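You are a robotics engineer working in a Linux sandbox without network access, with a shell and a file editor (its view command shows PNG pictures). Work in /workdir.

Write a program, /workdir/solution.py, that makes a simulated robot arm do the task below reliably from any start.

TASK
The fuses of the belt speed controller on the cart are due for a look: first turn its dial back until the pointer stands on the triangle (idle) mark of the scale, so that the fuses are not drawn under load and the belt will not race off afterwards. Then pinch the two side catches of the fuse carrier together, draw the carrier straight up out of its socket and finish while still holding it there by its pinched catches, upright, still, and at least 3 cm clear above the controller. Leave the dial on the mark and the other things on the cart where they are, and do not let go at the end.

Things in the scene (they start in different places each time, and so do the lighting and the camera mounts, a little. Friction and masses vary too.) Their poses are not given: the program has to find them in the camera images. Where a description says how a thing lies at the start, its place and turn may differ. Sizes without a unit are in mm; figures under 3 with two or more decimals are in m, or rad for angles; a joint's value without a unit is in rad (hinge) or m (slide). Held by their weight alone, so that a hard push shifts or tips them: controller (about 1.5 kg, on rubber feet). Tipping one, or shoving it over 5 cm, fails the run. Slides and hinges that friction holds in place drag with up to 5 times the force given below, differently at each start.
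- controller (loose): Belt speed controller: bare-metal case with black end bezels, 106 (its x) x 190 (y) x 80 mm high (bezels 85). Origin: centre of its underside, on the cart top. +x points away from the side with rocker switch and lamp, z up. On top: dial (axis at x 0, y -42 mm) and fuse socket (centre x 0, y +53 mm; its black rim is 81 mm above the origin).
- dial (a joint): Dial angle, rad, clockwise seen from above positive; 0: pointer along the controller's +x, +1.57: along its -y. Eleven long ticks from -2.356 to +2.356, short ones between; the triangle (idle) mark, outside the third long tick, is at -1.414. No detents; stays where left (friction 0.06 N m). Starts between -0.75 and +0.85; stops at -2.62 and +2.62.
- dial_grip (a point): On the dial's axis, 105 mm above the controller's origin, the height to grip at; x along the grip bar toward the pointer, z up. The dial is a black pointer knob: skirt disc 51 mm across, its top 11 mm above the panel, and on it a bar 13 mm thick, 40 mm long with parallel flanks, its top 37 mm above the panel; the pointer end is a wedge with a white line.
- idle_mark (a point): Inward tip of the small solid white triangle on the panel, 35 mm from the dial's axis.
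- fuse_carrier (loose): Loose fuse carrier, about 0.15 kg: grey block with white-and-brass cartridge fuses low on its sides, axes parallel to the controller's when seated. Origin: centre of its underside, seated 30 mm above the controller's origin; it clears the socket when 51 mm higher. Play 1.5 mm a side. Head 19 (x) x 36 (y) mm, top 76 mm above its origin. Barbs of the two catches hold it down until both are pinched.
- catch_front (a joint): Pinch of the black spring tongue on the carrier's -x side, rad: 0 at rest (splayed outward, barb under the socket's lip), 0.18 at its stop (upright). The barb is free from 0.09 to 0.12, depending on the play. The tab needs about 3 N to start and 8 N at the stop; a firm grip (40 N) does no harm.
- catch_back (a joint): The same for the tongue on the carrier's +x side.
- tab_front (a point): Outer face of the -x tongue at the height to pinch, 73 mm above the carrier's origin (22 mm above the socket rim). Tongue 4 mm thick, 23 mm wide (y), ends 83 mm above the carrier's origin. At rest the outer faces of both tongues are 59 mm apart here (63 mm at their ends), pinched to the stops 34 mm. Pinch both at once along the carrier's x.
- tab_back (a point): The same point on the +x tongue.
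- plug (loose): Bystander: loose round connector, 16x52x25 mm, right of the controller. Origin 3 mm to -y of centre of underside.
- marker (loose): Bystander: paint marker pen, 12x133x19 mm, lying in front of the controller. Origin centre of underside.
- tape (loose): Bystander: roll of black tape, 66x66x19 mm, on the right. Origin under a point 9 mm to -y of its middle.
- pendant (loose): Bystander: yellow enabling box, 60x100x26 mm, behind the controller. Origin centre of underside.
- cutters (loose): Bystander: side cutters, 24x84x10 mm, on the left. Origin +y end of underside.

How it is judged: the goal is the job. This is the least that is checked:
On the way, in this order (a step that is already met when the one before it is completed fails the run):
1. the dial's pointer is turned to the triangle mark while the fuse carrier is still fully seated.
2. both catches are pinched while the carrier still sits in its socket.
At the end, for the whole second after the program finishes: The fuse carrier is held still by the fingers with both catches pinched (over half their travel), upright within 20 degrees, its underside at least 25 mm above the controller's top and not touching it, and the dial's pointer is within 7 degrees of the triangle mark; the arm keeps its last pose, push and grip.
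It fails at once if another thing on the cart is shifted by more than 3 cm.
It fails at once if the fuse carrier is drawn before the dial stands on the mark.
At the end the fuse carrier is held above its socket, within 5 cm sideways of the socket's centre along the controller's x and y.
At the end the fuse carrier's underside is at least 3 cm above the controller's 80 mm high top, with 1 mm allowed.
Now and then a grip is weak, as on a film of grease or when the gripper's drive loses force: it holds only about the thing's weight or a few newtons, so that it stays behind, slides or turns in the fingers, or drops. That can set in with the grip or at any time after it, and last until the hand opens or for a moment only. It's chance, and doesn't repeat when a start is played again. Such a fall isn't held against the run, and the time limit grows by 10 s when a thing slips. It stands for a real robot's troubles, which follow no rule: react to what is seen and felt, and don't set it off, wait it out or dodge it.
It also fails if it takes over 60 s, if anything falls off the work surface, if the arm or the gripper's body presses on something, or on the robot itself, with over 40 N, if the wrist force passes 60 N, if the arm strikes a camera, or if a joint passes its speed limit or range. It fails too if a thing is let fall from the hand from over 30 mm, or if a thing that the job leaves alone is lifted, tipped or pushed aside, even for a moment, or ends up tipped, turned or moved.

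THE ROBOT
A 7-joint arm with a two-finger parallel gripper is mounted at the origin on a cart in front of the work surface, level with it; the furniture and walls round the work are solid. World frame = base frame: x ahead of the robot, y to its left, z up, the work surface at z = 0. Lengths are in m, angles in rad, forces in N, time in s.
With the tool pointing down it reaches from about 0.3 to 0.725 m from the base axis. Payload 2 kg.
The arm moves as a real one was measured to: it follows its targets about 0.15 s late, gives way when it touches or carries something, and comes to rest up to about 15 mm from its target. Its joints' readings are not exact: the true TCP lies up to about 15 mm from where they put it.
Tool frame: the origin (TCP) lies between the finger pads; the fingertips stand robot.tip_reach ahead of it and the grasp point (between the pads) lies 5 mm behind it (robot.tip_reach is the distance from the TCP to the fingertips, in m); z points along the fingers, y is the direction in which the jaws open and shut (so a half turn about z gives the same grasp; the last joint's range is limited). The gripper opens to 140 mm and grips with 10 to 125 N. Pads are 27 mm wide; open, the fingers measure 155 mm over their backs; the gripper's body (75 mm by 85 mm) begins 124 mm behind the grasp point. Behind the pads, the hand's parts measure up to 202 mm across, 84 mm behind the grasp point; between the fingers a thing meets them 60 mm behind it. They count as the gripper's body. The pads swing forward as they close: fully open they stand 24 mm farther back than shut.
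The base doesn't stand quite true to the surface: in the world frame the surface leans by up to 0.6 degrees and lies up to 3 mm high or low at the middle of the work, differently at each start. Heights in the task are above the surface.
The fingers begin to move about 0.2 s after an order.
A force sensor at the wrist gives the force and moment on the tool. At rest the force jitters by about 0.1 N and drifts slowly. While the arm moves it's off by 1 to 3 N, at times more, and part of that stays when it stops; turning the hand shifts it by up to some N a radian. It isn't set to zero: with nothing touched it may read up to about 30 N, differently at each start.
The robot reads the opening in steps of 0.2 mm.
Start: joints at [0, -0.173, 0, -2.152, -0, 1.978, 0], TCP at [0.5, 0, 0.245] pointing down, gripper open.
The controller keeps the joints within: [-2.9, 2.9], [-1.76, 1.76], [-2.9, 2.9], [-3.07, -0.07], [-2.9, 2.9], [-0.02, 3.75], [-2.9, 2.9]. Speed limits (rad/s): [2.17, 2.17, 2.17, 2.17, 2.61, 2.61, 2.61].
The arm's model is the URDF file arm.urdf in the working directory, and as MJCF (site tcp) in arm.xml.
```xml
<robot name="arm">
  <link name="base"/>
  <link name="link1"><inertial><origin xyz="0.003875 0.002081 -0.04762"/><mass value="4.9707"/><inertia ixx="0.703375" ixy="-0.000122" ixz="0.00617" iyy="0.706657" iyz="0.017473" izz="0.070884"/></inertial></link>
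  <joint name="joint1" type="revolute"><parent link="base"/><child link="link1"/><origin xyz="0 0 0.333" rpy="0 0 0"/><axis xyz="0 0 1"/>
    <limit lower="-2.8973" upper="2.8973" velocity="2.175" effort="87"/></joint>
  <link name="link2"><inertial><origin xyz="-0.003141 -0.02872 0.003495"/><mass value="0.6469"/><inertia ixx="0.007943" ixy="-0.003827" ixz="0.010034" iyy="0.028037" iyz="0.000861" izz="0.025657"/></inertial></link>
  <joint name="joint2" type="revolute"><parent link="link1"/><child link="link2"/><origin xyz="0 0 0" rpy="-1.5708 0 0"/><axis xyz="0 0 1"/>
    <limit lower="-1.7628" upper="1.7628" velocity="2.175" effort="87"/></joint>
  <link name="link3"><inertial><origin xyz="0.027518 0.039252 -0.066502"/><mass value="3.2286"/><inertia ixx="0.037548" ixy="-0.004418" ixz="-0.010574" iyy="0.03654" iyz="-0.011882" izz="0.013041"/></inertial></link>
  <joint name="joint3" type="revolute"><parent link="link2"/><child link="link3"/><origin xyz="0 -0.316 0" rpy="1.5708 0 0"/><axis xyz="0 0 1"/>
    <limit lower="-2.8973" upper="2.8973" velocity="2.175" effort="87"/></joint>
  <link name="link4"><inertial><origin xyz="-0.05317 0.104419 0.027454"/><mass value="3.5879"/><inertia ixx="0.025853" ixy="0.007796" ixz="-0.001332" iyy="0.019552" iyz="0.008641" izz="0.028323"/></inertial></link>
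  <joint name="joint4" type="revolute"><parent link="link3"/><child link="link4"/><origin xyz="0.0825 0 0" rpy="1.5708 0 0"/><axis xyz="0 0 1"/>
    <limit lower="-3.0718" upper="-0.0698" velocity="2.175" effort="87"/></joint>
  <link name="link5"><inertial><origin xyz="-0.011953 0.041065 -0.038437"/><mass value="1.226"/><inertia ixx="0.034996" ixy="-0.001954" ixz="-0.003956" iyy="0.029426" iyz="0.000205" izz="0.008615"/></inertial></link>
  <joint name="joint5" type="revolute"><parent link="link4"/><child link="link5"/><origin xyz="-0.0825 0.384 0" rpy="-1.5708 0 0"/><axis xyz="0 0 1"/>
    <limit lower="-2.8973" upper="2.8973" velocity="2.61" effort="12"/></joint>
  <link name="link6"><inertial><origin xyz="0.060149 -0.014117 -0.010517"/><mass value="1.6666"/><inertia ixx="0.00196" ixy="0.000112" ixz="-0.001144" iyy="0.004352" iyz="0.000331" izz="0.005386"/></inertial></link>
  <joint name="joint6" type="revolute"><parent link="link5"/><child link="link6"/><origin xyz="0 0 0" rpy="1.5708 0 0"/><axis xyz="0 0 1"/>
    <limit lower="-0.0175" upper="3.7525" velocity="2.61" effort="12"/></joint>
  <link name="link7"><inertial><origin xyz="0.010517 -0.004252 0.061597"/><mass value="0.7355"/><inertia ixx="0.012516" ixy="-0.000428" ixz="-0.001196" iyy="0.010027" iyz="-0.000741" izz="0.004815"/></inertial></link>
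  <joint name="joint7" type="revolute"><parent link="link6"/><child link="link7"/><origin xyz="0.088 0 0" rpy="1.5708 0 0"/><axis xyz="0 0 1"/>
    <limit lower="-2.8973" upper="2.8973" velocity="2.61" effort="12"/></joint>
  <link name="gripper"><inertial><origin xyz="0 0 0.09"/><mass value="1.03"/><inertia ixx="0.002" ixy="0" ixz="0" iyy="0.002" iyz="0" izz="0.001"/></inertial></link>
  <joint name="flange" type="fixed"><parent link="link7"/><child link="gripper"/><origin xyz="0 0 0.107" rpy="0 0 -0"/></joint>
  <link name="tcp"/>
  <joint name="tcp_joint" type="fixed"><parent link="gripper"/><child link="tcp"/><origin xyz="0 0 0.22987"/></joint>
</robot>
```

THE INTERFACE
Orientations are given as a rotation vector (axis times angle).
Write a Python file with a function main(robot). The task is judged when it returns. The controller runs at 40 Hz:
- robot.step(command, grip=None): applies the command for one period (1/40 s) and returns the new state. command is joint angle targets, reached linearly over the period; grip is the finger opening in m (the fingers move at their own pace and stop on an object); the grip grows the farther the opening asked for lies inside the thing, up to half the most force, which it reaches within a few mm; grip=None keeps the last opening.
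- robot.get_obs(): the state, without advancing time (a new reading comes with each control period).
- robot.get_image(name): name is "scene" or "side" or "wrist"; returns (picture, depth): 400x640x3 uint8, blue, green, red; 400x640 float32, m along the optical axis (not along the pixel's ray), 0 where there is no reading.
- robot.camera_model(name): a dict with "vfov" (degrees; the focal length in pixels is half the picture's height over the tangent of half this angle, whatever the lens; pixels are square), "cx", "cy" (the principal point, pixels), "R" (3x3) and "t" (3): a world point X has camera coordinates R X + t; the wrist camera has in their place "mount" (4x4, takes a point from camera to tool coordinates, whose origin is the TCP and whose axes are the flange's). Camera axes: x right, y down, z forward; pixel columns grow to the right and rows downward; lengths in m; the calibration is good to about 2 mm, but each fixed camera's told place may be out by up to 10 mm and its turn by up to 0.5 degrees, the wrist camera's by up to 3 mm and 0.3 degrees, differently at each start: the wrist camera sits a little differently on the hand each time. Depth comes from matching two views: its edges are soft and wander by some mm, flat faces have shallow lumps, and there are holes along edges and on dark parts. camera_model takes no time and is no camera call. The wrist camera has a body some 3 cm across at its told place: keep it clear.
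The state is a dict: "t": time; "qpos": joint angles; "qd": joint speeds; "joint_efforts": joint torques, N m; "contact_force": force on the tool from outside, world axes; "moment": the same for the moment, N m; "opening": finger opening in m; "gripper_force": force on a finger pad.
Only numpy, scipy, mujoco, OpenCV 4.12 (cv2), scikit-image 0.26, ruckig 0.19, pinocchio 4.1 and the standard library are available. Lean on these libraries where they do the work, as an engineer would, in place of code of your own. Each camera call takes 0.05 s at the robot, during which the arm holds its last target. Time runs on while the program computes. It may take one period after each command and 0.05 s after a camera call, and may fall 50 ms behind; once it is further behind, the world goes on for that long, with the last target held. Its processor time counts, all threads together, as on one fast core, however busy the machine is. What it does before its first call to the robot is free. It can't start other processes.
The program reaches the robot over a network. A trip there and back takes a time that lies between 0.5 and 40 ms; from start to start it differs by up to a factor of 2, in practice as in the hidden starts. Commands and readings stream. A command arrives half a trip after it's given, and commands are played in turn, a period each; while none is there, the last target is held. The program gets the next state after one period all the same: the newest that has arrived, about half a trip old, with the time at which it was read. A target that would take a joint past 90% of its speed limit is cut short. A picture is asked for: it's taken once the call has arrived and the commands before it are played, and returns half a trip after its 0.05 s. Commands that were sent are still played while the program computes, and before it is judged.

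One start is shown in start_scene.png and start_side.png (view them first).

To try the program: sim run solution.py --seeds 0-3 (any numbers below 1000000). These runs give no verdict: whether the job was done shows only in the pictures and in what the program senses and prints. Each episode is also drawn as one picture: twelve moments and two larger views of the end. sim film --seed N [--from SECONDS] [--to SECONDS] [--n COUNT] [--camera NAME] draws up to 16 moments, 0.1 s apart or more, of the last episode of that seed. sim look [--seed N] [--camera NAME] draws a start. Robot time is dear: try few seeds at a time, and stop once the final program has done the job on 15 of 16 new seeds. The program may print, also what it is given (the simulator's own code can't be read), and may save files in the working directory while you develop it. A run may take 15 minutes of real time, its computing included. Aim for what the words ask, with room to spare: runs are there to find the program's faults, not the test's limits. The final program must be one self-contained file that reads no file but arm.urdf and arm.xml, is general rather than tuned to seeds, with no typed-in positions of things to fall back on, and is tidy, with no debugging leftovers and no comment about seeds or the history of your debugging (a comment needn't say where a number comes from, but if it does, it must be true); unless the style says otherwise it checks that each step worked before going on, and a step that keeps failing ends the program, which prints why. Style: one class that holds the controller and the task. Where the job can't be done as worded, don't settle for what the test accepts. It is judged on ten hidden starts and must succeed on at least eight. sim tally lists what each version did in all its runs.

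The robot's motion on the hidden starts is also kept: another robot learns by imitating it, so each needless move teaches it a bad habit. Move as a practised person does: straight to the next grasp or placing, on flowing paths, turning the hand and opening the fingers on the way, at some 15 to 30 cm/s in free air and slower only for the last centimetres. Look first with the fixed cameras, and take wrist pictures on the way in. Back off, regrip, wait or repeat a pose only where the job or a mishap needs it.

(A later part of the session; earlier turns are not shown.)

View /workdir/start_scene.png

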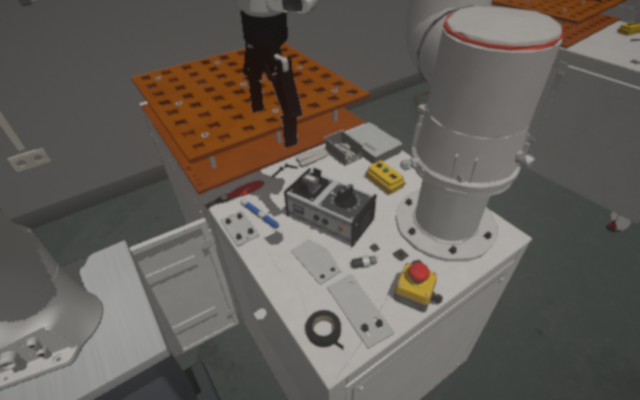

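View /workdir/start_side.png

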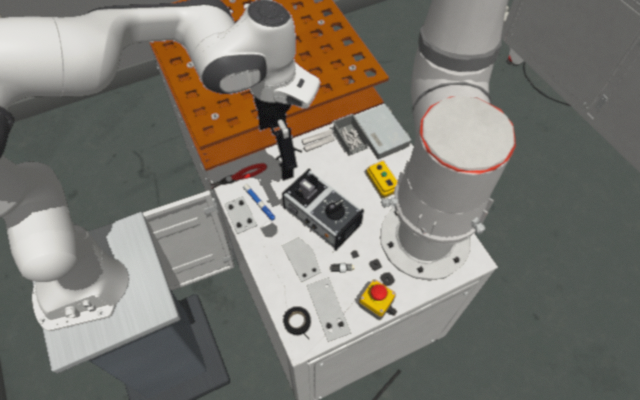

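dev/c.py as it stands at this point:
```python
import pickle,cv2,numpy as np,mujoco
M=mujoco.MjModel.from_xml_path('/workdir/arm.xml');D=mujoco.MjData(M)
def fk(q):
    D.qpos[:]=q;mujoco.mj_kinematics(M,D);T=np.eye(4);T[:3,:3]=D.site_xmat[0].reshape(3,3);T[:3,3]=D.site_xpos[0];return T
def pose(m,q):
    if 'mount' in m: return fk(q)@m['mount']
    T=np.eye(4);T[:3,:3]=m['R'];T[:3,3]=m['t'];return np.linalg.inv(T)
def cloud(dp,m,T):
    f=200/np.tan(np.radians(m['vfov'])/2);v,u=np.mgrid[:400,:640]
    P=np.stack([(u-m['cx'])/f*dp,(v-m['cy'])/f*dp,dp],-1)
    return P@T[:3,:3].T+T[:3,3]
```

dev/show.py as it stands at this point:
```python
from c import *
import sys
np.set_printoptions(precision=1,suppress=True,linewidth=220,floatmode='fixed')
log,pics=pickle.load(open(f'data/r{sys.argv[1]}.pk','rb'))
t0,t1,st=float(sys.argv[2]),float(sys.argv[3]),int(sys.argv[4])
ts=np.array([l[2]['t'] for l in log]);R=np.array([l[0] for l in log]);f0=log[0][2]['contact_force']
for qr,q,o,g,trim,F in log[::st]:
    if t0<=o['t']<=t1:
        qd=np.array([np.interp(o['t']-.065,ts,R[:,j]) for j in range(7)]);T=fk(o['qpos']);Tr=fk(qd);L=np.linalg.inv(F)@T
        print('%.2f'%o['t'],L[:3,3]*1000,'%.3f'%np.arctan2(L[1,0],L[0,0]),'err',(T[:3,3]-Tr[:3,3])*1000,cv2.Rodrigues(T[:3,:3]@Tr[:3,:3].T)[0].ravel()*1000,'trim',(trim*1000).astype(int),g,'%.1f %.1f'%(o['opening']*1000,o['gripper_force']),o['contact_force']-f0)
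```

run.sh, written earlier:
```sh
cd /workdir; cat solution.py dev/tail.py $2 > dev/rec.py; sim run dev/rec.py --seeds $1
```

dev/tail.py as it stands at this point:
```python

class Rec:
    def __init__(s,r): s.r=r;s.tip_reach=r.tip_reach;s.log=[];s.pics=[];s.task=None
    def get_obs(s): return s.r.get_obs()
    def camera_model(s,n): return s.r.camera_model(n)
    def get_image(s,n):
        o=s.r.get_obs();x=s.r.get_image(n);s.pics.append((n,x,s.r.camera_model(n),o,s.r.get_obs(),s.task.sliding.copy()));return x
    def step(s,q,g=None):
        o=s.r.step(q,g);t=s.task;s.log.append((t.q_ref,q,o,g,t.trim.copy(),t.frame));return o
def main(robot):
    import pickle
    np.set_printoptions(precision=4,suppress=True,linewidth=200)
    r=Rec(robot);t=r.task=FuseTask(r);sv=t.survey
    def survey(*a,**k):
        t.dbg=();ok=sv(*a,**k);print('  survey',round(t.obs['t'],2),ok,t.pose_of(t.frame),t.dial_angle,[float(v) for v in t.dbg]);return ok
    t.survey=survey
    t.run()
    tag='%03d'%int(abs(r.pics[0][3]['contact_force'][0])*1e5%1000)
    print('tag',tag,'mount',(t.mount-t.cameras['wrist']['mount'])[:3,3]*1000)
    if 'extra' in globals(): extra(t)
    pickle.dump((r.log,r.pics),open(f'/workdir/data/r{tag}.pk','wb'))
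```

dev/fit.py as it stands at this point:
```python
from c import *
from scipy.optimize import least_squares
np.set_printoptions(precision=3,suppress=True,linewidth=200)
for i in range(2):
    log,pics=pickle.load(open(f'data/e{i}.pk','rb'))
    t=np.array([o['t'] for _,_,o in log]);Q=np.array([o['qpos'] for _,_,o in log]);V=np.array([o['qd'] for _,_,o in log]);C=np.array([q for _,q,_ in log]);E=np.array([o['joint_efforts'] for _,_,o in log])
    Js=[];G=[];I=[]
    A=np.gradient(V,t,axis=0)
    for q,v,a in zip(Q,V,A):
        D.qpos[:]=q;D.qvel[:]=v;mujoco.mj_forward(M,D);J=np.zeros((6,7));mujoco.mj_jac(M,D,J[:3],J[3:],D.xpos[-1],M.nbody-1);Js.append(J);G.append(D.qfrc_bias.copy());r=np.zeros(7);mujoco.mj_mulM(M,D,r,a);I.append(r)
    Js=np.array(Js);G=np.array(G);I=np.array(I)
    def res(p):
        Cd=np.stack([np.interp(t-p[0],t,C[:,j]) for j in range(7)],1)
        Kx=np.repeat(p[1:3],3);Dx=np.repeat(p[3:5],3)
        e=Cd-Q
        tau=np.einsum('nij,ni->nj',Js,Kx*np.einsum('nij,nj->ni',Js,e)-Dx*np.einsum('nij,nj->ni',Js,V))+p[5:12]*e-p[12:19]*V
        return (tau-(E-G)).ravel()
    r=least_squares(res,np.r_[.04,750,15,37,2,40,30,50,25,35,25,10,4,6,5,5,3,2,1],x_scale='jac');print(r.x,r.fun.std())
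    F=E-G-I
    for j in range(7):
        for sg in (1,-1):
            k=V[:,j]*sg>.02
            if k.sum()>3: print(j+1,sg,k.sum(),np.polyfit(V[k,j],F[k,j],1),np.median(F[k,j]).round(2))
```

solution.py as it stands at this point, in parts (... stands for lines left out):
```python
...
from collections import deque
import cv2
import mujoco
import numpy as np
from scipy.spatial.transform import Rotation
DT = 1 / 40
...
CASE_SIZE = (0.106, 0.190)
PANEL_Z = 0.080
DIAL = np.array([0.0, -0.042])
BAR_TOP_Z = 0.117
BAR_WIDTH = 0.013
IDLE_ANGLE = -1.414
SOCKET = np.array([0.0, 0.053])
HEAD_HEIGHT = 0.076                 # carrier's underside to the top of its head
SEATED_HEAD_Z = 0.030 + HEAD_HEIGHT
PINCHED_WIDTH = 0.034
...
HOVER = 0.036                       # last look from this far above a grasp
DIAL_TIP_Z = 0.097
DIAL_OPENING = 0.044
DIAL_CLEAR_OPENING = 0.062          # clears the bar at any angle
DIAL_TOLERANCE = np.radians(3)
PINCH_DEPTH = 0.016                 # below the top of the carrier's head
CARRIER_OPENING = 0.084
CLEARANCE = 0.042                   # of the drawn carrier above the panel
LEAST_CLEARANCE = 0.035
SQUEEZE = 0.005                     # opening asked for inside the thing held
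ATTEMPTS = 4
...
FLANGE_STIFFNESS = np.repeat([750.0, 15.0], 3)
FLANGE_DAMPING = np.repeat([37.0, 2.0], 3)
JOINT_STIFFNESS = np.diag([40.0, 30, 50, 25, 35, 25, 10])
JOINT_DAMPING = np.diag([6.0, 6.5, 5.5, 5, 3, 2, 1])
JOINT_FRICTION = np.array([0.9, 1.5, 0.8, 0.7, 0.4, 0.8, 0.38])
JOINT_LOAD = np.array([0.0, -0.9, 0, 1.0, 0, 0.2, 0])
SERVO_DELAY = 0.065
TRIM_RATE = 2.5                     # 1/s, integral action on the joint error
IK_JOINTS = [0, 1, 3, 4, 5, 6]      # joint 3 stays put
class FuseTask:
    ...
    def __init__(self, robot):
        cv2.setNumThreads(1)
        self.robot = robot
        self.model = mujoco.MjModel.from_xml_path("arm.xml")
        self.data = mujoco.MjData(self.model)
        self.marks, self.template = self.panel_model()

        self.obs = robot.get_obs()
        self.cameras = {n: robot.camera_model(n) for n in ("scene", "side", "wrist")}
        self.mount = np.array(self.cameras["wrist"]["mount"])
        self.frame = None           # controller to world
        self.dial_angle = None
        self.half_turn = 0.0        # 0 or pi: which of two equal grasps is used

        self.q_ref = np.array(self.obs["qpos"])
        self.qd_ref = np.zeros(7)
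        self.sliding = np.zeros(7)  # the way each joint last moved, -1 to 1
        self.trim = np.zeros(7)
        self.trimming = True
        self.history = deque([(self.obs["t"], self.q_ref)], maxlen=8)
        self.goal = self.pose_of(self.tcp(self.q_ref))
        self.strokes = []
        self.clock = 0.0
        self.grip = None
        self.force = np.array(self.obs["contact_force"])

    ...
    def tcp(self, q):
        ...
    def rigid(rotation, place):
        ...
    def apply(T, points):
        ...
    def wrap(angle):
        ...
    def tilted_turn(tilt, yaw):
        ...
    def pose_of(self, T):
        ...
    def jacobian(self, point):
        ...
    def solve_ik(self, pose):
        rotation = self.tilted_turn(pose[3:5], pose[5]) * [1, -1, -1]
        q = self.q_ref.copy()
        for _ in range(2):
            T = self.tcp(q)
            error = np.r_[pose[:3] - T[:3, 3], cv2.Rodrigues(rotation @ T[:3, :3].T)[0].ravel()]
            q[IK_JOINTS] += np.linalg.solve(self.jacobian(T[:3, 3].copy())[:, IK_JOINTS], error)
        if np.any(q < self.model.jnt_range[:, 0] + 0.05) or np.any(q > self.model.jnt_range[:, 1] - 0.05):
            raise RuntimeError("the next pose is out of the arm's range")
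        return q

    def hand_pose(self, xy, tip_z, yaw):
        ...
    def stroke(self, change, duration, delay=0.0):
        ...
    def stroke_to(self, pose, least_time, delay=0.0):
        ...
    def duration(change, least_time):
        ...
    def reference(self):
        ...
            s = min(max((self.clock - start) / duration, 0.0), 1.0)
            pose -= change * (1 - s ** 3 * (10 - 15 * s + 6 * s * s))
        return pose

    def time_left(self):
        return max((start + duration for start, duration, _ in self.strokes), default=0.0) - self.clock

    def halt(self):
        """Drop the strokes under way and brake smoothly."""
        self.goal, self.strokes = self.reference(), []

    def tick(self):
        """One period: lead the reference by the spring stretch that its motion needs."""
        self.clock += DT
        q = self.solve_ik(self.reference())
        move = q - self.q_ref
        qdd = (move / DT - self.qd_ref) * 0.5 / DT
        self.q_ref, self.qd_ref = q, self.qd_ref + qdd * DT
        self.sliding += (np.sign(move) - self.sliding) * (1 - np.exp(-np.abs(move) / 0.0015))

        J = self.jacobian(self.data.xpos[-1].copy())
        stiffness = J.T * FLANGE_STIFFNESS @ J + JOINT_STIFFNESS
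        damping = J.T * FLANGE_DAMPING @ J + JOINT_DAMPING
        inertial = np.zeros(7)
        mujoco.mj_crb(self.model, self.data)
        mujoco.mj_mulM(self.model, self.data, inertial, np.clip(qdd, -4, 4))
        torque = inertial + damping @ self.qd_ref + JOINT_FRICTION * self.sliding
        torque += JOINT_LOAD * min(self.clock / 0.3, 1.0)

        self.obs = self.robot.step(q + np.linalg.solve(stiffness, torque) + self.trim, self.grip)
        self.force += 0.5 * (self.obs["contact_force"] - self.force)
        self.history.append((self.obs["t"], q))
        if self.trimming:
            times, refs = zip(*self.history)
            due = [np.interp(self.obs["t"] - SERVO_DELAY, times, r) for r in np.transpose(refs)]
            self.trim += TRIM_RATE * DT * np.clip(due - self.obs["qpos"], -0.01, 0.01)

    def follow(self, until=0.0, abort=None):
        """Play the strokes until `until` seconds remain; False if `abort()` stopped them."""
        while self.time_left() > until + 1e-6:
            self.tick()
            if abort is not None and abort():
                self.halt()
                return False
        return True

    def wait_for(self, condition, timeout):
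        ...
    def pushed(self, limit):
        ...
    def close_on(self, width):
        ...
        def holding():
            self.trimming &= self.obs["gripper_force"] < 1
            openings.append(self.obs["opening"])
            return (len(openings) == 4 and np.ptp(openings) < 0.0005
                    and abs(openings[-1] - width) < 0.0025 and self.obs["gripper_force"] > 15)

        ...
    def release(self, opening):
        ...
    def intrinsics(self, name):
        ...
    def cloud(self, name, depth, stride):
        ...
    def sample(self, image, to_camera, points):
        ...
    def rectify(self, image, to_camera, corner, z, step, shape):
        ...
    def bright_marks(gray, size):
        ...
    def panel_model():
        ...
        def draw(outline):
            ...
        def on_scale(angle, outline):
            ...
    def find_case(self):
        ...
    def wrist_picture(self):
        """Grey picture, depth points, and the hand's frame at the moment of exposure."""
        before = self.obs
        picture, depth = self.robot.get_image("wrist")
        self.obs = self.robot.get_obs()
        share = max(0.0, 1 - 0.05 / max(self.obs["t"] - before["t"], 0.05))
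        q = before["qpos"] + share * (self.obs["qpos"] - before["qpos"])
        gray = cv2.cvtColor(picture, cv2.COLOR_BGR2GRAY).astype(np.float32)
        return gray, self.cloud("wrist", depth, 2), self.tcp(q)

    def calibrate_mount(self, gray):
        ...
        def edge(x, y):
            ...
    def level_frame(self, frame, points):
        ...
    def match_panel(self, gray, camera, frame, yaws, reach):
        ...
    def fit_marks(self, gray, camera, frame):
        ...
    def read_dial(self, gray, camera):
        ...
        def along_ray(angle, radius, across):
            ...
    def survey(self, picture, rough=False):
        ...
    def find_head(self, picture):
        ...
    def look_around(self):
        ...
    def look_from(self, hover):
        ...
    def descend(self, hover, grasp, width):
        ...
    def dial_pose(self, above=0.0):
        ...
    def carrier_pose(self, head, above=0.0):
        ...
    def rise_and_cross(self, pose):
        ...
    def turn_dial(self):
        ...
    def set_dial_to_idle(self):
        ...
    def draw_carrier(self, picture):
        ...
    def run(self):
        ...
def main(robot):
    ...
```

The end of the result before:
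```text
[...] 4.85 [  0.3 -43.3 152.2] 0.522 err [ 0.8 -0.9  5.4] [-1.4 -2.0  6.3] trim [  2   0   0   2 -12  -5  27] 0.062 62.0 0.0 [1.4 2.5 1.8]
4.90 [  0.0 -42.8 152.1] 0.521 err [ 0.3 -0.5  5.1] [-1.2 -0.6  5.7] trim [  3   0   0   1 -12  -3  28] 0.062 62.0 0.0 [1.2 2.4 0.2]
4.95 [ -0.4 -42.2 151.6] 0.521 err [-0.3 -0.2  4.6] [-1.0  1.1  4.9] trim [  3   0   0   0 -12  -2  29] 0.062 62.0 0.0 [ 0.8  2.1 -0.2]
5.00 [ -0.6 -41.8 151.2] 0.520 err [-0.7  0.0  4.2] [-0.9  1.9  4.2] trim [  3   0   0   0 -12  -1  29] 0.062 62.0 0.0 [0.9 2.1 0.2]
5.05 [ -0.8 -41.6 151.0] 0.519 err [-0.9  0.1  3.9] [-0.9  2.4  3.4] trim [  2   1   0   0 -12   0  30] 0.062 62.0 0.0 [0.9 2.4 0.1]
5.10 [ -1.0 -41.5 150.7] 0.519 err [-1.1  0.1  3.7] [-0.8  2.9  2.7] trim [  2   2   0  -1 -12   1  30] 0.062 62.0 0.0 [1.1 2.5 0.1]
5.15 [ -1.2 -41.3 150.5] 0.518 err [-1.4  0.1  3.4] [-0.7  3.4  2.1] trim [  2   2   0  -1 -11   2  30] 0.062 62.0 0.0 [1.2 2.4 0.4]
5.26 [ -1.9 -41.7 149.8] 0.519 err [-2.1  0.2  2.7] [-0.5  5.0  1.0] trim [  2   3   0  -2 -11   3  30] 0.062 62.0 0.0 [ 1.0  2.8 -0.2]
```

```bash
cd /workdir; python - <<'E'
s=open('solution.py').read()
a=s.index('    def halt(self)');b=s.index('    def follow(')
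s=s[:a]+'''    def halt(self):
        """Brake along the path and drop the rest of the strokes."""
        for pace in (0.75, 0.5, 0.25):
            self.tick(pace)
        self.goal, self.strokes = self.reference(), []

    def tick(self, pace=1.0):
        """One period: lead the reference by the spring stretch that its motion needs."""
        self.clock += pace * DT
        self.path.append(self.solve_ik(self.reference()))
        previous, q, coming = self.path
        qd, qdd = (coming - previous) / (2 * DT), (coming - 2 * q + previous) / DT ** 2
        self.sliding += (np.sign(qd) - self.sliding) * (1 - np.exp(-np.abs(qd) * DT / 0.001))

        J = self.jacobian(self.data.xpos[-1].copy())
        stiffness = J.T * FLANGE_STIFFNESS @ J + JOINT_STIFFNESS
        damping = J.T * FLANGE_DAMPING @ J + JOINT_DAMPING
        inertial = np.zeros(7)
        mujoco.mj_crb(self.model, self.data)
        mujoco.mj_mulM(self.model, self.data, inertial, np.clip(qdd, -4, 4))
        torque = inertial + damping @ qd + JOINT_FRICTION * self.sliding
        torque += JOINT_LOAD * min(self.clock / 0.15, 1.0)

        self.obs = self.robot.step(q + np.linalg.solve(stiffness, torque) + self.trim, self.grip)
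        self.force += 0.5 * (self.obs["contact_force"] - self.force)
        self.history.append((self.obs["t"], q))
        if self.trimming:
            times, refs = zip(*self.history)
            due = [np.interp(self.obs["t"] - SERVO_DELAY, times, r) for r in np.transpose(refs)]
            # A fast joint's error says more about timing than about load.
            error = np.clip(due - self.obs["qpos"], -0.01, 0.01) / (1 + (qd / 0.25) ** 2)
            self.trim += TRIM_RATE * DT * error

'''+s[b:]
s=s.replace('''        self.q_ref = np.array(self.obs["qpos"])
        self.qd_ref = np.zeros(7)
''','''        q = np.array(self.obs["qpos"])
        self.path = deque([q] * 3, maxlen=3)    # previous, present and coming joint reference
''').replace('deque([(self.obs["t"], self.q_ref)]','deque([(self.obs["t"], q)]').replace('self.tcp(self.q_ref)','self.tcp(q)').replace('self.q_ref.copy()','self.path[-1].copy()')
s=s.replace('abs(openings[-1] - width) < 0.0025 and','-0.005 < openings[-1] - width < 0.001 and')
open('solution.py','w').write(s)
E
sed -i 's/t.q_ref/t.path[1]/' dev/tail.py
cat > dev/plant.py <<'E'
import sys;sys.path.insert(0,'/workdir')
from c import *
from scipy.optimize import least_squares
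np.set_printoptions(precision=3,suppress=True,linewidth=200)
# regress friction / damping over all free-motion records
for tag in sys.argv[1:]:
    log,pics=pickle.load(open(f'data/r{tag}.pk','rb'))
    t=np.array([l[2]['t'] for l in log]);Q=np.array([l[2]['qpos'] for l in log]);V=np.array([l[2]['qd'] for l in log]);C=np.array([l[1] for l in log]);E=np.array([l[2]['joint_efforts'] for l in log])
    free=np.array([l[2]['gripper_force']<1 for l in log])
    Js=[];G=[];I=[];A=np.gradient(V,t,axis=0)
    for q,v,a in zip(Q,V,A):
        D.qpos[:]=q;D.qvel[:]=v;mujoco.mj_forward(M,D);J=np.zeros((6,7));mujoco.mj_jac(M,D,J[:3],J[3:],D.xpos[-1],M.nbody-1);Js.append(J);G.append(D.qfrc_bias.copy());r=np.zeros(7);mujoco.mj_mulM(M,D,r,a);I.append(r)
    Js=np.array(Js);G=np.array(G);I=np.array(I)
    def res(p):
        Cd=np.stack([np.interp(t-p[0],t,C[:,j]) for j in range(7)],1)
        Kx=np.repeat([750,15],3);Dx=np.repeat([37,2],3);e=Cd-Q
        tau=np.einsum('nij,ni->nj',Js,Kx*np.einsum('nij,nj->ni',Js,e)-Dx*np.einsum('nij,nj->ni',Js,V))+np.array([40,30,50,25,35,25,10])*e-p[1:8]*V
        return (tau-(E-G)).ravel()
    r=least_squares(res,np.r_[.04,4,6,5,5,3,2,1],x_scale='jac');print(tag,r.x,r.fun.std())
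    F=E-G-I
    pm=np.array([[np.median(F[(V[:,j]*sg>.015)&free,j]) if ((V[:,j]*sg>.015)&free).sum()>2 else np.nan for j in range(7)] for sg in(1,-1)])
    print('  fr',(pm[0]-pm[1])/2,'load',pm.mean(0))
E
python dev/plant.py 750 669
cat > dev/extra.py <<'E'
def extra(t):
    pass
E
sh dev/run.sh 0-1
```

```text
750 [ 0.07   7.129  6.487  4.718  5.367 -0.703  2.232  1.222] 0.1326989994984793
  fr [  nan 1.893   nan 0.832   nan 0.84  0.399] load [   nan -0.781    nan  0.938    nan  0.18  -0.006]
669 [ 0.07   5.43   6.727  5.981  5.498 -2.049  2.296  1.198] 0.13692990570140517
  fr [  nan 1.876   nan 0.818 0.362 0.846 0.375] load [   nan -0.989    nan  0.908 -0.496  0.205  0.012]
seed 0: ran (10.36 s, 0.66 s of it while the program computed)
  peaks (forces smoothed over 0.04 s; joint_speed as a share of its limit): {'wrist_N': 12.11, 'joint_speed': 0.69}
  printed:
      survey 0.66 True [ 0.6392 -0.0412  0.0142 -0.023  -0.0196  0.0519] 0.38243793399611026 [22.0, 1.0007, -0.09, 0.85]
      survey 2.01 True [ 0.633  -0.0456  0.0103 -0.0257 -0.0143  0.0537] 0.36066635441776274 [17.0, 1.0001, 0.02, 0.73]
      survey 6.33 True [ 0.6392 -0.0425  0.0126 -0.0173 -0.0217  0.0563] -1.4095452509605888 [28.0, 1.0002, 0.16, 1.17]
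    the pointer is +0.3 degrees from the idle mark
    head [0.0003 0.052  0.1056]
      survey 9.06 True [ 0.6408 -0.0459  0.0132 -0.0228 -0.0233  0.0517] -1.409059928205163 [29.0, 0.9999, 0.08, 1.13]
    True -1.409059928205163 [-0.0004  0.0588  0.1906] 0.030407999999999998 36.875070333480835
    tag 669 mount [-1.5215  1.1159  0.3528]
seed 1: ran (9.46 s, 0.58 s of it while the program computed)
  peaks (forces smoothed over 0.04 s; joint_speed as a share of its limit): {'wrist_N': 9.59, 'joint_speed': 0.69}
  printed:
      survey 0.66 True [ 0.6355 -0.0433  0.0095 -0.0257 -0.0103  0.4708] -0.5051825665575601 [17.0, 1.0038, 0.17, 0.87]
      survey 2.02 True [ 0.6292 -0.048   0.0059 -0.029  -0.0098  0.4748] -0.5069422415576144 [16.0, 1.0053, -0.19, 0.69]
      survey 5.42 True [ 0.6336 -0.044   0.0083 -0.0232 -0.0091  0.4765] -1.396889523489487 [28.0, 1.005, -0.04, 0.97]
    the pointer is +1.0 degrees from the idle mark
    head [0.0007 0.0517 0.1056]
      survey 8.16 True [ 0.6346 -0.0465  0.0086 -0.0281 -0.0099  0.4723] -1.4016680423558145 [27.0, 1.005, 0.02, 0.89]
    True -1.4016680423558145 [-0.0011  0.053   0.1916] 0.030407999999999998 37.26563036441803
    tag 750 mount [-1.228  -1.8711 -0.3541]
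seed 0 drawn, picture: /workdir/pics/film_10_0.png
seed 1 drawn, picture: /workdir/pics/film_10_1.png
2 run
```

View /workdir/pics/film_10_0.png

```bash
cd /workdir; python dev/show.py 669 0 11 3
```

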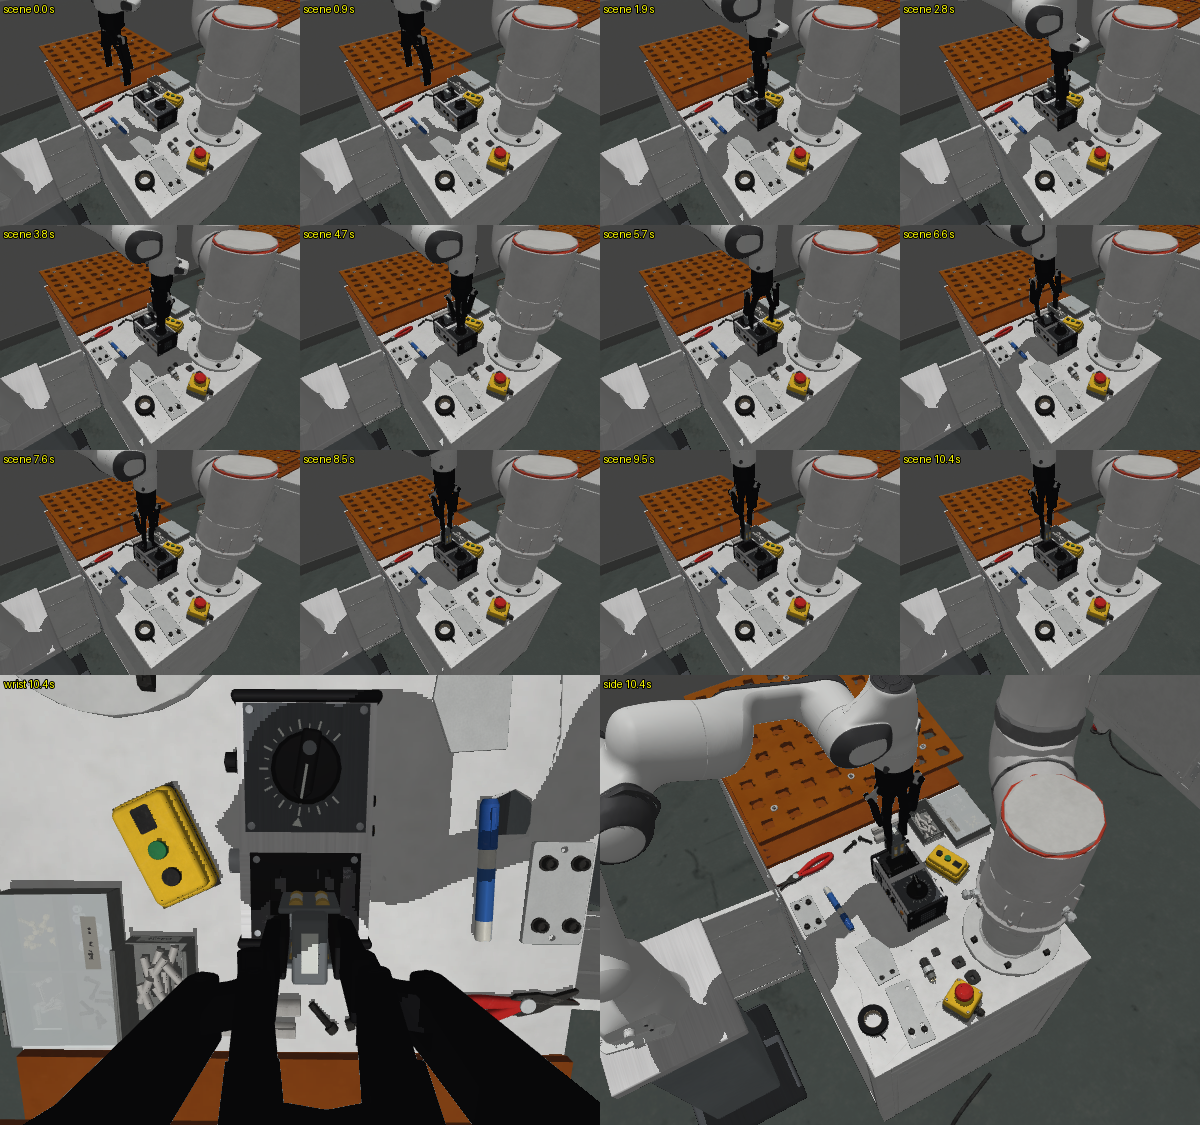

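```text
0.85 [-133.7   42.9  233.6] -0.052 err [ 0.0 -0.0 -0.0] [0.0 0.0 0.0] trim [0 0 0 0 0 0 0] 0.044 139.9 0.0 [0.0 0.0 0.0]
0.93 [-133.7   42.9  233.6] -0.052 err [-0.0  0.0 -0.0] [0.0 0.0 0.0] trim [0 0 0 0 0 0 0] 0.044 139.9 0.0 [ 0.0  0.0 -0.0]
1.00 [-133.8   42.9  233.4] -0.052 err [-0.5  0.3  0.0] [0.1 0.6 1.1] trim [0 0 0 0 0 0 0] 0.044 139.9 0.0 [-0.1  0.1  0.3]
1.07 [-132.7   42.4  232.0] -0.055 err [-1.6  1.0 -0.0] [0.5 2.1 3.0] trim [0 0 0 0 0 0 0] 0.044 132.0 0.0 [-1.1  1.2  0.1]
1.15 [-128.0   40.0  229.3] -0.067 err [-1.6  1.6  0.3] [1.3 1.0 3.0] trim [0 0 0 0 0 0 0] 0.044 113.6 0.0 [-0.4  0.9  0.2]
1.23 [-120.3   35.5  224.7] -0.085 err [-1.5  1.9  0.6] [ 2.5 -0.1  3.0] trim [0 0 0 0 0 0 0] 0.044 94.8 0.0 [-0.4  0.9  0.2]
1.30 [-109.9   29.1  218.2] -0.111 err [-1.5  2.2  0.9] [ 4.3 -0.8  3.0] trim [-1  0  0  1 -1  0  0] 0.044 75.9 0.0 [-1.9  0.3 -0.1]
1.38 [-97.1  21.3 210.2] -0.143 err [-1.6  2.5  1.1] [ 6.2 -1.5  3.1] trim [-1  1  0  1 -2  0  1] 0.044 57.3 0.0 [-0.4  2.0 -1.0]
1.45 [-82.6  12.2 201.1] -0.179 err [-1.6  2.6  1.4] [ 7.1 -2.1  3.3] trim [-1  1  0  1 -3  0  1] 0.044 44.4 0.0 [ 0.0 -1.3  0.0]
1.52 [-67.2   2.3 191.4] -0.217 err [-1.7  2.6  1.7] [ 7.0 -2.7  3.5] trim [-1  1  0  1 -5  0  1] 0.044 44.0 0.0 [-0.2  0.9  0.3]
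1.60 [-51.8  -7.7 181.6] -0.254 err [-1.6  2.3  1.9] [ 6.1 -2.9  3.6] trim [-1  1  0  1 -6  0  2] 0.044 44.0 0.0 [1.1 0.9 0.4]
1.68 [-37.5 -17.3 172.3] -0.290 err [-1.6  1.8  1.9] [ 4.9 -2.8  3.3] trim [-1  1  0  2 -7  0  2] 0.044 44.0 0.0 [ 1.3 -1.2 -0.5]
1.75 [-24.9 -25.8 163.9] -0.322 err [-1.5  1.3  1.7] [ 3.7 -2.3  2.5] trim [-1  2  0  2 -8  0  3] 0.044 44.0 0.0 [ 1.6  0.3 -0.8]
1.82 [-14.7 -32.8 157.0] -0.348 err [-1.3  0.6  1.2] [ 2.5 -1.5  1.4] trim [-1  2  0  2 -9  0  3] 0.044 44.0 0.0 [ 2.0 -0.5 -0.5]
1.90 [ -7.3 -38.0 151.8] -0.367 err [-1.0 -0.1  0.7] [ 1.5 -0.6  0.0] trim [ -1   2   0   3 -10   0   4] 0.044 44.0 0.0 [ 2.5 -1.1 -0.6]
2.03 [  4.9 -38.9 151.0] -0.385 err [ 0.1 -1.0 -0.2] [ 0.1  0.4 -2.9] trim [ -1   3   0   3 -10   0   4] 0.044 44.0 0.0 [ 2.3 -0.4 -0.5]
2.11 [  6.0 -39.4 150.7] -0.388 err [ 0.7 -1.2 -0.3] [-0.4  0.0 -4.5] trim [ -1   2   0   3 -10   0   3] 0.044 44.0 0.0 [ 1.5 -0.2 -0.5]
2.18 [  6.0 -39.6 150.6] -0.388 err [ 0.7 -1.0  0.4] [-0.6 -0.1 -5.2] trim [  0   2   0   2 -10   0   3] 0.044 44.0 0.0 [ 0.8 -0.0  0.1]
2.26 [  5.1 -40.1 148.7] -0.384 err [ 0.9 -0.8  1.0] [-0.9  0.5 -5.9] trim [ 0  2  0  1 -9  0  2] 0.044 44.0 0.0 [1.7 0.1 1.3]
2.33 [  3.3 -40.9 144.1] -0.376 err [ 0.8 -0.5  1.0] [-0.6  1.4 -4.4] trim [ 0  1  0  1 -9  1  1] 0.044 44.0 0.0 [1.6 0.7 0.5]
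2.41 [  1.5 -41.7 137.7] -0.368 err [ 0.5 -0.3  0.7] [-0.3  2.0 -2.8] trim [ 0  1  0  0 -9  2  0] 0.044 44.0 0.0 [ 1.6 -0.4 -0.2]
2.48 [  0.4 -42.2 130.7] -0.362 err [ 0.2 -0.3  0.4] [-0.0  2.2 -0.9] trim [ 0  0  0  0 -9  2  0] 0.044 44.0 0.0 [ 0.6 -0.7 -0.5]
2.56 [ -0.0 -42.3 124.1] -0.360 err [-0.0 -0.3  0.1] [0.2 2.2 0.5] trim [ 0  0  0 -1 -9  3  0] 0.044 44.0 0.0 [ 1.1 -0.3  0.0]
2.63 [ -0.2 -42.2 118.4] -0.360 err [-0.2 -0.2 -0.0] [0.2 1.9 0.7] trim [ 0  0  0 -2 -9  3  0] 0.044 44.0 0.0 [ 1.1 -0.5 -0.6]
2.71 [ -0.3 -42.0 114.1] -0.360 err [-0.3 -0.1 -0.2] [0.2 1.5 1.0] trim [ 0  0  0 -2 -9  4  0] 0.008 44.0 0.0 [ 1.0  0.0 -1.2]
2.78 [ -0.4 -41.9 111.6] -0.359 err [-0.4  0.0 -0.3] [0.2 1.0 1.2] trim [ 0  0  0 -2 -9  4  1] 0.008 44.0 0.0 [ 1.7 -0.2 -1.3]
2.86 [ -0.5 -41.9 110.7] -0.359 err [-0.5  0.1 -0.4] [0.2 0.5 1.2] trim [ 0  0  0 -2 -9  4  1] 0.008 44.0 0.0 [ 1.1 -0.4 -0.4]
2.93 [ -0.4 -41.9 110.6] -0.359 err [-0.4  0.1 -0.4] [0.1 0.0 1.3] trim [ 0  0  0 -2 -9  4  1] 0.008 29.9 0.0 [ 1.3 -0.3 -0.2]
3.01 [  0.2 -41.1 110.7] -0.360 err [ 0.2  0.9 -0.3] [ 1.7 -1.6  0.9] trim [ 0  0  0 -1 -9  4  1] 0.008 11.6 21.7 [1.3 5.4 5.6]
3.08 [  0.4 -41.1 110.9] -0.357 err [ 0.3  0.9 -0.1] [-0.6 -1.7  3.7] trim [ 0  0  0 -1 -9  3  2] 0.008 10.1 55.3 [-0.4  2.5  3.9]
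3.16 [  0.4 -41.1 110.9] -0.357 err [ 0.3  0.9 -0.1] [-0.6 -1.7  3.7] trim [ 0  0  0 -1 -9  3  2] 0.008 10.1 55.4 [-0.5  2.4  3.9]
3.23 [  0.4 -41.1 110.9] -0.357 err [ 0.3  0.9 -0.1] [-0.6 -1.7  3.6] trim [ 0  0  0 -1 -9  3  2] 0.008 10.1 55.4 [-0.5  2.3  4.1]
3.31 [  0.4 -41.1 110.9] -0.357 err [ 0.3  0.9 -0.1] [-0.5 -1.7  0.6] trim [ 0  0  0 -1 -9  3  2] 0.008 10.1 55.4 [-0.3  2.3  4.2]
3.38 [  0.4 -41.1 110.9] -0.350 err [ 0.3  0.9 -0.1] [-0.5 -1.9 -4.3] trim [ 0  0  0 -1 -9  3  2] 0.008 10.1 55.4 [-0.6  2.3  4.1]
3.46 [  0.4 -41.1 110.9] -0.330 err [ 0.3  0.9 -0.1] [-0.4 -2.0 -8.6] trim [ 0  0  0 -1 -9  3  2] 0.008 10.1 55.4 [-0.6  2.6  4.5]
3.53 [  0.4 -41.1 110.9] -0.294 err [ 0.3  1.0 -0.1] [ -0.3  -2.1 -12.7] trim [ 0  0  0 -1 -9  3  2] 0.008 10.1 55.4 [-0.1  2.6  3.4]
3.61 [  0.4 -41.0 110.9] -0.242 err [ 0.3  1.0 -0.1] [ -0.2  -2.2 -16.7] trim [ 0  0  0 -1 -9  3  2] 0.008 10.1 55.3 [-0.7  2.9  2.9]
3.68 [  0.4 -41.0 110.9] -0.173 err [ 0.4  1.1 -0.1] [ -0.2  -2.3 -20.5] trim [ 0  0  0 -1 -9  3  2] 0.008 10.1 55.3 [-0.7  2.5  4.1]
3.76 [  0.4 -40.9 110.9] -0.088 err [ 0.4  1.1 -0.1] [ -0.1  -2.4 -24.0] trim [ 0  0  0 -1 -9  3  2] 0.008 10.1 55.3 [-0.4  2.5  4.3]
3.83 [  0.4 -40.8 110.9] 0.012 err [ 0.4  1.2 -0.1] [  0.0  -2.5 -27.1] trim [ 0  0  0 -1 -9  3  2] 0.008 10.1 55.3 [-0.5  2.6  4.1]
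3.91 [  0.5 -40.7 110.9] 0.125 err [ 0.4  1.3 -0.1] [  0.1  -2.6 -29.7] trim [ 0  0  0 -1 -9  3  2] 0.008 10.1 55.3 [-0.9  3.0  3.0]
3.98 [  0.5 -40.6 110.9] 0.248 err [ 0.4  1.4 -0.1] [  0.2  -2.6 -31.6] trim [ 0  0  0 -1 -9  3  2] 0.008 10.1 55.3 [-3.1  3.2  4.4]
4.06 [  0.5 -40.5 110.9] 0.378 err [ 0.4  1.5 -0.1] [  0.3  -2.7 -32.9] trim [ 0  0  0 -1 -9  3  2] 0.008 10.1 55.3 [-2.9  2.5  4.9]
4.13 [  0.5 -40.4 110.9] 0.512 err [ 0.4  1.6 -0.1] [  0.3  -2.7 -33.4] trim [ 0  0  0 -1 -9  3  2] 0.008 10.1 55.4 [-4.1  0.6  3.8]
4.21 [  0.5 -40.3 110.9] 0.647 err [ 0.4  1.7 -0.1] [  0.4  -2.7 -33.2] trim [ 0  0  0 -1 -9  3  2] 0.008 10.1 55.4 [-4.3  2.4  5.2]
4.28 [  0.5 -40.2 110.9] 0.778 err [ 0.4  1.8 -0.1] [  0.4  -2.7 -32.2] trim [ 0  0  0 -1 -9  3  2] 0.008 10.1 55.5 [-6.5  2.6  5.3]
4.36 [  0.6 -40.2 110.9] 0.902 err [ 0.5  1.9 -0.1] [  0.4  -2.6 -30.5] trim [ 0  0  0 -1 -9  3  2] 0.008 10.1 55.5 [-7.9  2.4  5.1]
4.43 [  0.6 -40.1 110.9] 1.017 err [ 0.5  1.9 -0.1] [  0.4  -2.6 -28.2] trim [ 0  0  0 -1 -9  3  2] 0.008 10.1 55.6 [-9.5  2.4  6.3]
4.51 [  0.6 -40.1 110.9] 1.119 err [ 0.5  1.9 -0.1] [  0.4  -2.5 -25.3] trim [ 0  0  0 -1 -9  3  2] 0.008 10.1 55.7 [-9.5  2.2  6.5]
4.58 [  0.6 -40.1 110.9] 1.206 err [ 0.5  2.0 -0.1] [  0.3  -2.4 -22.0] trim [ 0  0  0 -1 -9  3  2] 0.008 10.1 55.7 [-10.4   1.7   7.2]
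4.66 [  0.5 -40.0 110.9] 1.278 err [ 0.4  2.0 -0.1] [  0.3  -2.2 -18.5] trim [ 0  0  0 -1 -9  3  2] 0.008 10.1 55.7 [-10.6   1.1   7.4]
4.73 [  0.5 -40.0 110.9] 1.333 err [ 0.4  2.0 -0.1] [  0.3  -2.0 -14.9] trim [ 0  0  0 -1 -9  3  2] 0.008 10.1 55.7 [-10.7   1.1   8.1]
4.81 [  0.5 -40.0 110.9] 1.371 err [ 0.4  2.0 -0.1] [  0.2  -1.9 -11.4] trim [ 0  0  0 -1 -9  3  2] 0.008 10.1 55.7 [-11.3   0.9   7.5]
4.88 [  0.5 -40.0 110.9] 1.395 err [ 0.4  2.0 -0.1] [ 0.2 -1.7 -8.4] trim [ 0  0  0 -1 -9  3  2] 0.008 10.1 55.7 [-11.0   1.0   7.8]
4.96 [  0.5 -40.0 110.9] 1.406 err [ 0.3  2.0 -0.1] [ 0.1 -1.6 -6.0] trim [ 0  0  0 -1 -9  3  2] 0.008 10.1 55.8 [-11.1   1.4   7.6]
5.03 [  0.4 -40.0 110.9] 1.409 err [ 0.3  2.0 -0.1] [ 0.1 -1.6 -4.6] trim [ 0  0  0 -1 -9  3  2] 0.008 10.1 55.8 [-11.2   1.3   7.5]
5.11 [  0.4 -40.0 110.9] 1.410 err [ 0.3  2.0 -0.1] [ 0.1 -1.6 -4.3] trim [ 0  0  0 -1 -9  3  2] 0.044 10.1 55.8 [-11.3   1.2   7.6]
5.18 [  0.4 -40.0 110.9] 1.410 err [ 0.3  2.0 -0.1] [ 0.1 -1.6 -4.2] trim [ 0  0  0 -1 -9  3  2] 0.044 10.1 55.8 [-11.1   1.3   7.5]
5.26 [  0.4 -40.0 110.9] 1.410 err [ 0.3  2.0 -0.1] [ 0.1 -1.6 -4.2] trim [ 0  0  0 -1 -9  3  2] 0.044 10.1 55.8 [-11.2   1.2   7.6]
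5.33 [  0.0 -40.2 110.1] 1.411 err [-0.1  1.7 -1.0] [ 0.0 -0.8 -2.6] trim [ 0  0  0 -1 -9  3  2] 0.084 24.0 0.0 [-4.8 -2.2 -0.8]
5.41 [ -0.2 -41.3 109.8] 1.413 err [-0.2  0.7 -1.3] [ 0.0 -0.5 -0.9] trim [ 0  0  0 -1 -9  3  1] 0.084 42.2 0.0 [-4.9 -2.4 -0.6]
5.48 [ -0.2 -42.1 109.9] 1.414 err [-0.2 -0.1 -1.8] [-0.1 -0.7  0.1] trim [ 0  0 -1  0 -9  2  0] 0.084 44.0 0.0 [-5.1 -3.0 -0.6]
5.56 [  0.6 -42.4 111.9] 1.415 err [ 0.7 -0.4 -2.7] [-0.3 -2.3  1.1] trim [ 1  0 -1  0 -8  1  0] 0.084 51.9 0.0 [-4.4 -2.4 -0.6]
5.63 [  1.1 -42.7 117.3] 1.415 err [ 1.2 -0.8 -2.5] [-0.6 -2.8  1.4] trim [ 1  0 -2  0 -8  0  0] 0.084 70.6 0.0 [-5.3 -2.3 -0.8]
5.71 [  1.4 -41.8 124.8] 1.418 err [ 1.5 -1.5 -1.5] [-0.9 -3.2  0.9] trim [ 2 -1 -3  0 -8  0  1] 0.084 83.7 0.0 [-4.0 -5.1  0.6]
5.78 [  1.5 -37.0 132.5] 1.425 err [ 1.6 -1.8 -0.2] [-1.0 -3.2  0.1] trim [ 3 -2 -3  0 -7 -1  1] 0.084 84.0 0.0 [-4.1 -5.6  1.2]
5.86 [  1.5 -27.4 138.4] 1.440 err [ 1.5 -1.6  1.0] [-0.9 -2.6 -0.5] trim [ 3 -2 -4  0 -7 -1  1] 0.084 84.0 0.0 [-4.7 -4.8  0.8]
5.93 [  1.5 -14.2 141.4] 1.461 err [ 1.5 -1.3  1.8] [-0.5 -1.8 -1.1] trim [ 3 -2 -5  0 -7 -1  1] 0.084 84.0 0.0 [-3.1 -3.2  2.2]
6.01 [  0.9   1.3 141.7] 1.485 err [ 0.9 -1.0  1.7] [-0.1 -0.1 -1.8] trim [ 4 -2 -5 -1 -7  0  1] 0.084 84.0 0.0 [-4.3 -2.3  1.1]
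6.08 [ -0.1  16.8 141.0] 1.511 err [-0.0 -1.0  1.0] [ 0.3  2.6 -2.4] trim [ 4 -3 -6 -2 -6  0  1] 0.084 84.0 0.0 [-4.8 -1.7 -0.4]
6.16 [ -0.4  30.8 140.4] 1.534 err [-0.4 -1.1  0.4] [ 0.5  3.0 -2.5] trim [ 4 -3 -6 -3 -6  1  1] 0.084 84.0 0.0 [-5.6 -2.3  0.4]
6.23 [ -0.5  41.7 140.0] 1.552 err [-0.4 -1.1 -0.0] [ 0.6  2.6 -2.2] trim [ 5 -3 -7 -4 -6  2  1] 0.084 84.0 0.0 [-5.8 -2.6  0.0]
6.38 [ -5.8  50.3 137.1] 1.567 err [-0.6  0.7 -0.3] [0.6 1.5 1.3] trim [ 5 -3 -7 -4 -6  2  1] 0.084 84.0 0.0 [-4.5 -2.2 -0.4]
6.45 [ -5.8  50.5 137.2] 1.569 err [-0.5 -0.5 -0.1] [0.4 1.1 1.1] trim [ 5 -3 -7 -4 -6  2  1] 0.084 84.0 0.0 [-4.9 -2.9 -0.1]
6.53 [ -5.5  49.6 137.2] 1.569 err [-0.7 -2.0  0.4] [-0.7  0.7 -0.0] trim [ 6 -3 -7 -4 -6  3  1] 0.084 84.0 0.0 [-5.1 -4.1 -0.2]
6.60 [ -4.5  49.6 136.5] 1.569 err [-0.9 -2.3  1.4] [-2.6  0.1 -0.2] trim [ 6 -2 -7 -3 -6  3  2] 0.084 84.0 0.0 [-5.2 -3.6  0.5]
6.67 [ -2.9  49.9 134.0] 1.570 err [-0.9 -2.5  2.1] [-5.0 -0.3  0.1] trim [ 6 -2 -7 -3 -6  3  2] 0.084 84.0 0.0 [-4.7 -3.3  0.8]
6.75 [ -1.3  50.1 129.3] 1.571 err [-0.6 -2.8  2.2] [-6.8 -0.3  0.5] trim [ 7 -1 -7 -3 -4  4  1] 0.084 84.0 0.0 [-4.5 -3.7  0.7]
6.83 [ -0.5  50.3 122.8] 1.572 err [-0.4 -2.7  1.7] [-7.5 -0.3  0.9] trim [ 7  0 -6 -3 -3  4  1] 0.084 84.0 0.0 [-3.9 -3.7  0.2]
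6.90 [ -0.5  50.5 115.9] 1.572 err [-0.4 -2.5  0.8] [-7.3  0.1  1.2] trim [ 7  0 -6 -3 -1  4  0] 0.084 84.0 0.0 [-5.2 -3.4  0.8]
6.97 [ -0.5  50.7 109.9] 1.573 err [-0.4 -2.3  0.0] [-7.1  0.3  1.6] trim [ 7  0 -6 -2  0  5  0] 0.084 84.0 0.0 [-4.7 -3.3 -0.3]
7.05 [ -0.5  50.9 105.8] 1.573 err [-0.3 -2.2 -0.5] [-6.9  0.2  1.8] trim [ 6  0 -6 -2  1  4  0] 0.029 84.0 0.0 [-4.8 -3.6 -0.4]
7.12 [ -0.4  50.9 103.7] 1.573 err [-0.2 -2.1 -0.7] [-6.9 -0.2  1.9] trim [ 6  0 -6 -2  2  4  0] 0.029 84.0 0.0 [-5.0 -3.1 -0.3]
7.20 [ -0.3  50.9 103.3] 1.573 err [-0.1 -2.1 -0.7] [-6.8 -0.6  1.9] trim [ 6  0 -5 -1  4  4  0] 0.029 81.6 0.0 [-4.9 -3.2 -0.2]
7.28 [ -0.1  50.9 103.3] 1.573 err [-0.0 -2.1 -0.6] [-6.8 -1.0  1.9] trim [ 6  0 -5 -1  5  3 -1] 0.029 63.7 0.0 [-4.6 -3.2 -0.4]
7.35 [  2.0  50.9 105.3] 1.573 err [ 2.1 -2.0  1.4] [-6.6 -6.2  2.0] trim [ 6  0 -5 -1  6  3 -1] 0.029 45.2 5.7 [-5.5 -3.7  7.2]
7.42 [  2.0  50.9 107.0] 1.573 err [ 2.0 -2.0  3.1] [-6.5 -6.6  1.7] trim [ 6  0 -5 -1  6  3 -1] 0.029 30.7 34.1 [-9.8 -3.6  3.2]
7.50 [  1.8  50.9 107.0] 1.573 err [ 1.8 -2.0  3.0] [-6.5 -6.4  1.7] trim [ 6  0 -5 -1  6  3 -1] 0.029 30.4 37.2 [-7.2 -3.9  7.2]
7.58 [  1.8  50.9 107.0] 1.573 err [ 1.8 -2.0  3.0] [-6.5 -6.4  1.7] trim [ 6  0 -5 -1  6  3 -1] 0.029 30.4 37.1 [-7.0 -3.7  6.6]
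7.65 [  1.8  50.9 107.0] 1.573 err [ 1.8 -2.0  2.9] [-6.5 -6.4  1.7] trim [ 6  0 -5 -1  6  3 -1] 0.029 30.4 37.2 [-7.1 -3.8  6.8]
7.72 [  1.8  50.9 107.1] 1.573 err [ 1.9 -2.0  2.3] [-6.5 -6.5  1.7] trim [ 6  0 -5 -1  6  3 -1] 0.029 30.4 37.0 [-5.9 -3.7  2.3]
7.80 [  1.4  50.9 107.4] 1.572 err [ 1.6 -2.0  0.4] [-6.4 -5.7  1.6] trim [ 6  0 -5 -1  6  3 -1] 0.029 30.4 36.9 [-4.2 -2.9 -1.9]
7.88 [  0.3  51.0 108.3] 1.572 err [ 0.5 -2.0 -2.5] [-6.0 -1.9  1.0] trim [ 6  0 -5 -1  6  3 -1] 0.029 30.4 36.9 [-4.7 -2.8 -2.5]
7.95 [ -0.0  51.2 111.6] 1.571 err [ 0.2 -1.9 -4.7] [-5.6  0.1  0.6] trim [ 6  0 -5 -1  6  3 -1] 0.029 30.4 36.9 [-5.1 -3.2 -2.7]
8.03 [  0.3  51.5 118.0] 1.571 err [ 0.5 -1.6 -5.5] [-5.1  0.2  0.3] trim [ 6  0 -5 -1  6  3 -1] 0.029 30.4 36.9 [-4.8 -3.3 -3.6]
8.10 [  0.8  52.1 126.7] 1.571 err [ 1.0 -1.0 -5.2] [-4.4 -0.4  0.2] trim [ 6  0 -5 -1  6  3 -1] 0.029 30.4 36.9 [-4.6 -3.3 -1.8]
8.18 [  1.0  52.6 136.8] 1.571 err [ 1.1 -0.4 -4.6] [-4.0 -1.0  0.4] trim [ 6  0 -5 -1  6  3 -1] 0.029 30.4 36.8 [-5.4 -3.7 -2.2]
8.25 [  0.7  52.3 147.0] 1.571 err [ 0.8 -0.7 -4.3] [-4.3 -0.8 -0.1] trim [ 6  0 -5 -1  6  3 -1] 0.029 30.4 36.9 [-4.4 -5.5 -2.3]
8.32 [  0.4  52.0 156.8] 1.570 err [ 0.6 -1.0 -4.3] [-4.6 -0.6 -0.6] trim [ 6  0 -5 -1  6  3 -1] 0.029 30.4 36.9 [-4.7 -6.3 -1.4]
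8.40 [  0.4  52.4 166.0] 1.570 err [ 0.5 -0.7 -4.3] [-3.8 -0.5 -1.0] trim [ 6  0 -5 -1  6  3 -1] 0.029 30.4 36.9 [-4.8 -4.0 -0.8]
8.47 [  0.6  53.4 174.5] 1.570 err [ 0.6  0.4 -4.0] [-2.8 -0.8 -0.5] trim [ 6  0 -5 -1  6  3 -1] 0.029 30.4 36.9 [-5.5 -3.6 -1.0]
8.55 [  0.6  54.2 181.6] 1.571 err [ 0.7  1.2 -3.7] [-2.4 -0.8  0.3] trim [ 6  0 -5 -1  6  3 -1] 0.029 30.4 36.9 [-4.5 -3.5 -1.7]
8.62 [  0.6  54.5 187.0] 1.571 err [ 0.6  1.5 -3.3] [-2.3 -0.6  0.6] trim [ 6  0 -5 -1  6  3 -1] 0.029 30.4 36.9 [-4.8 -4.2 -1.8]
8.70 [  0.6  54.5 190.6] 1.571 err [ 0.6  1.5 -3.1] [-2.3 -0.3  0.5] trim [ 6  0 -5 -1  6  3 -1] 0.029 30.4 36.9 [-4.8 -3.9 -1.1]
8.78 [  0.5  54.4 192.5] 1.571 err [ 0.5  1.4 -2.9] [-2.3  0.0  0.5] trim [ 6  0 -5 -1  6  3 -1] 0.029 30.4 36.9 [-4.0 -3.4 -1.6]
8.85 [  0.5  54.4 193.1] 1.571 err [ 0.5  1.4 -2.8] [-2.3  0.3  0.6] trim [ 6  0 -5 -1  6  3 -1] 0.029 30.4 36.9 [-4.8 -3.1 -1.9]
8.93 [  0.5  54.4 193.2] 1.572 err [ 0.4  1.4 -2.8] [-2.3  0.5  0.7] trim [ 6  0 -5 -1  6  3 -1] 0.029 30.4 36.9 [-4.8 -3.3 -1.9]
9.00 [  0.4  54.4 193.2] 1.572 err [ 0.4  1.4 -2.8] [-2.3  0.6  0.7] trim [ 6  0 -5 -1  6  3 -1] 0.029 30.4 36.9 [-4.8 -3.3 -1.9]
```

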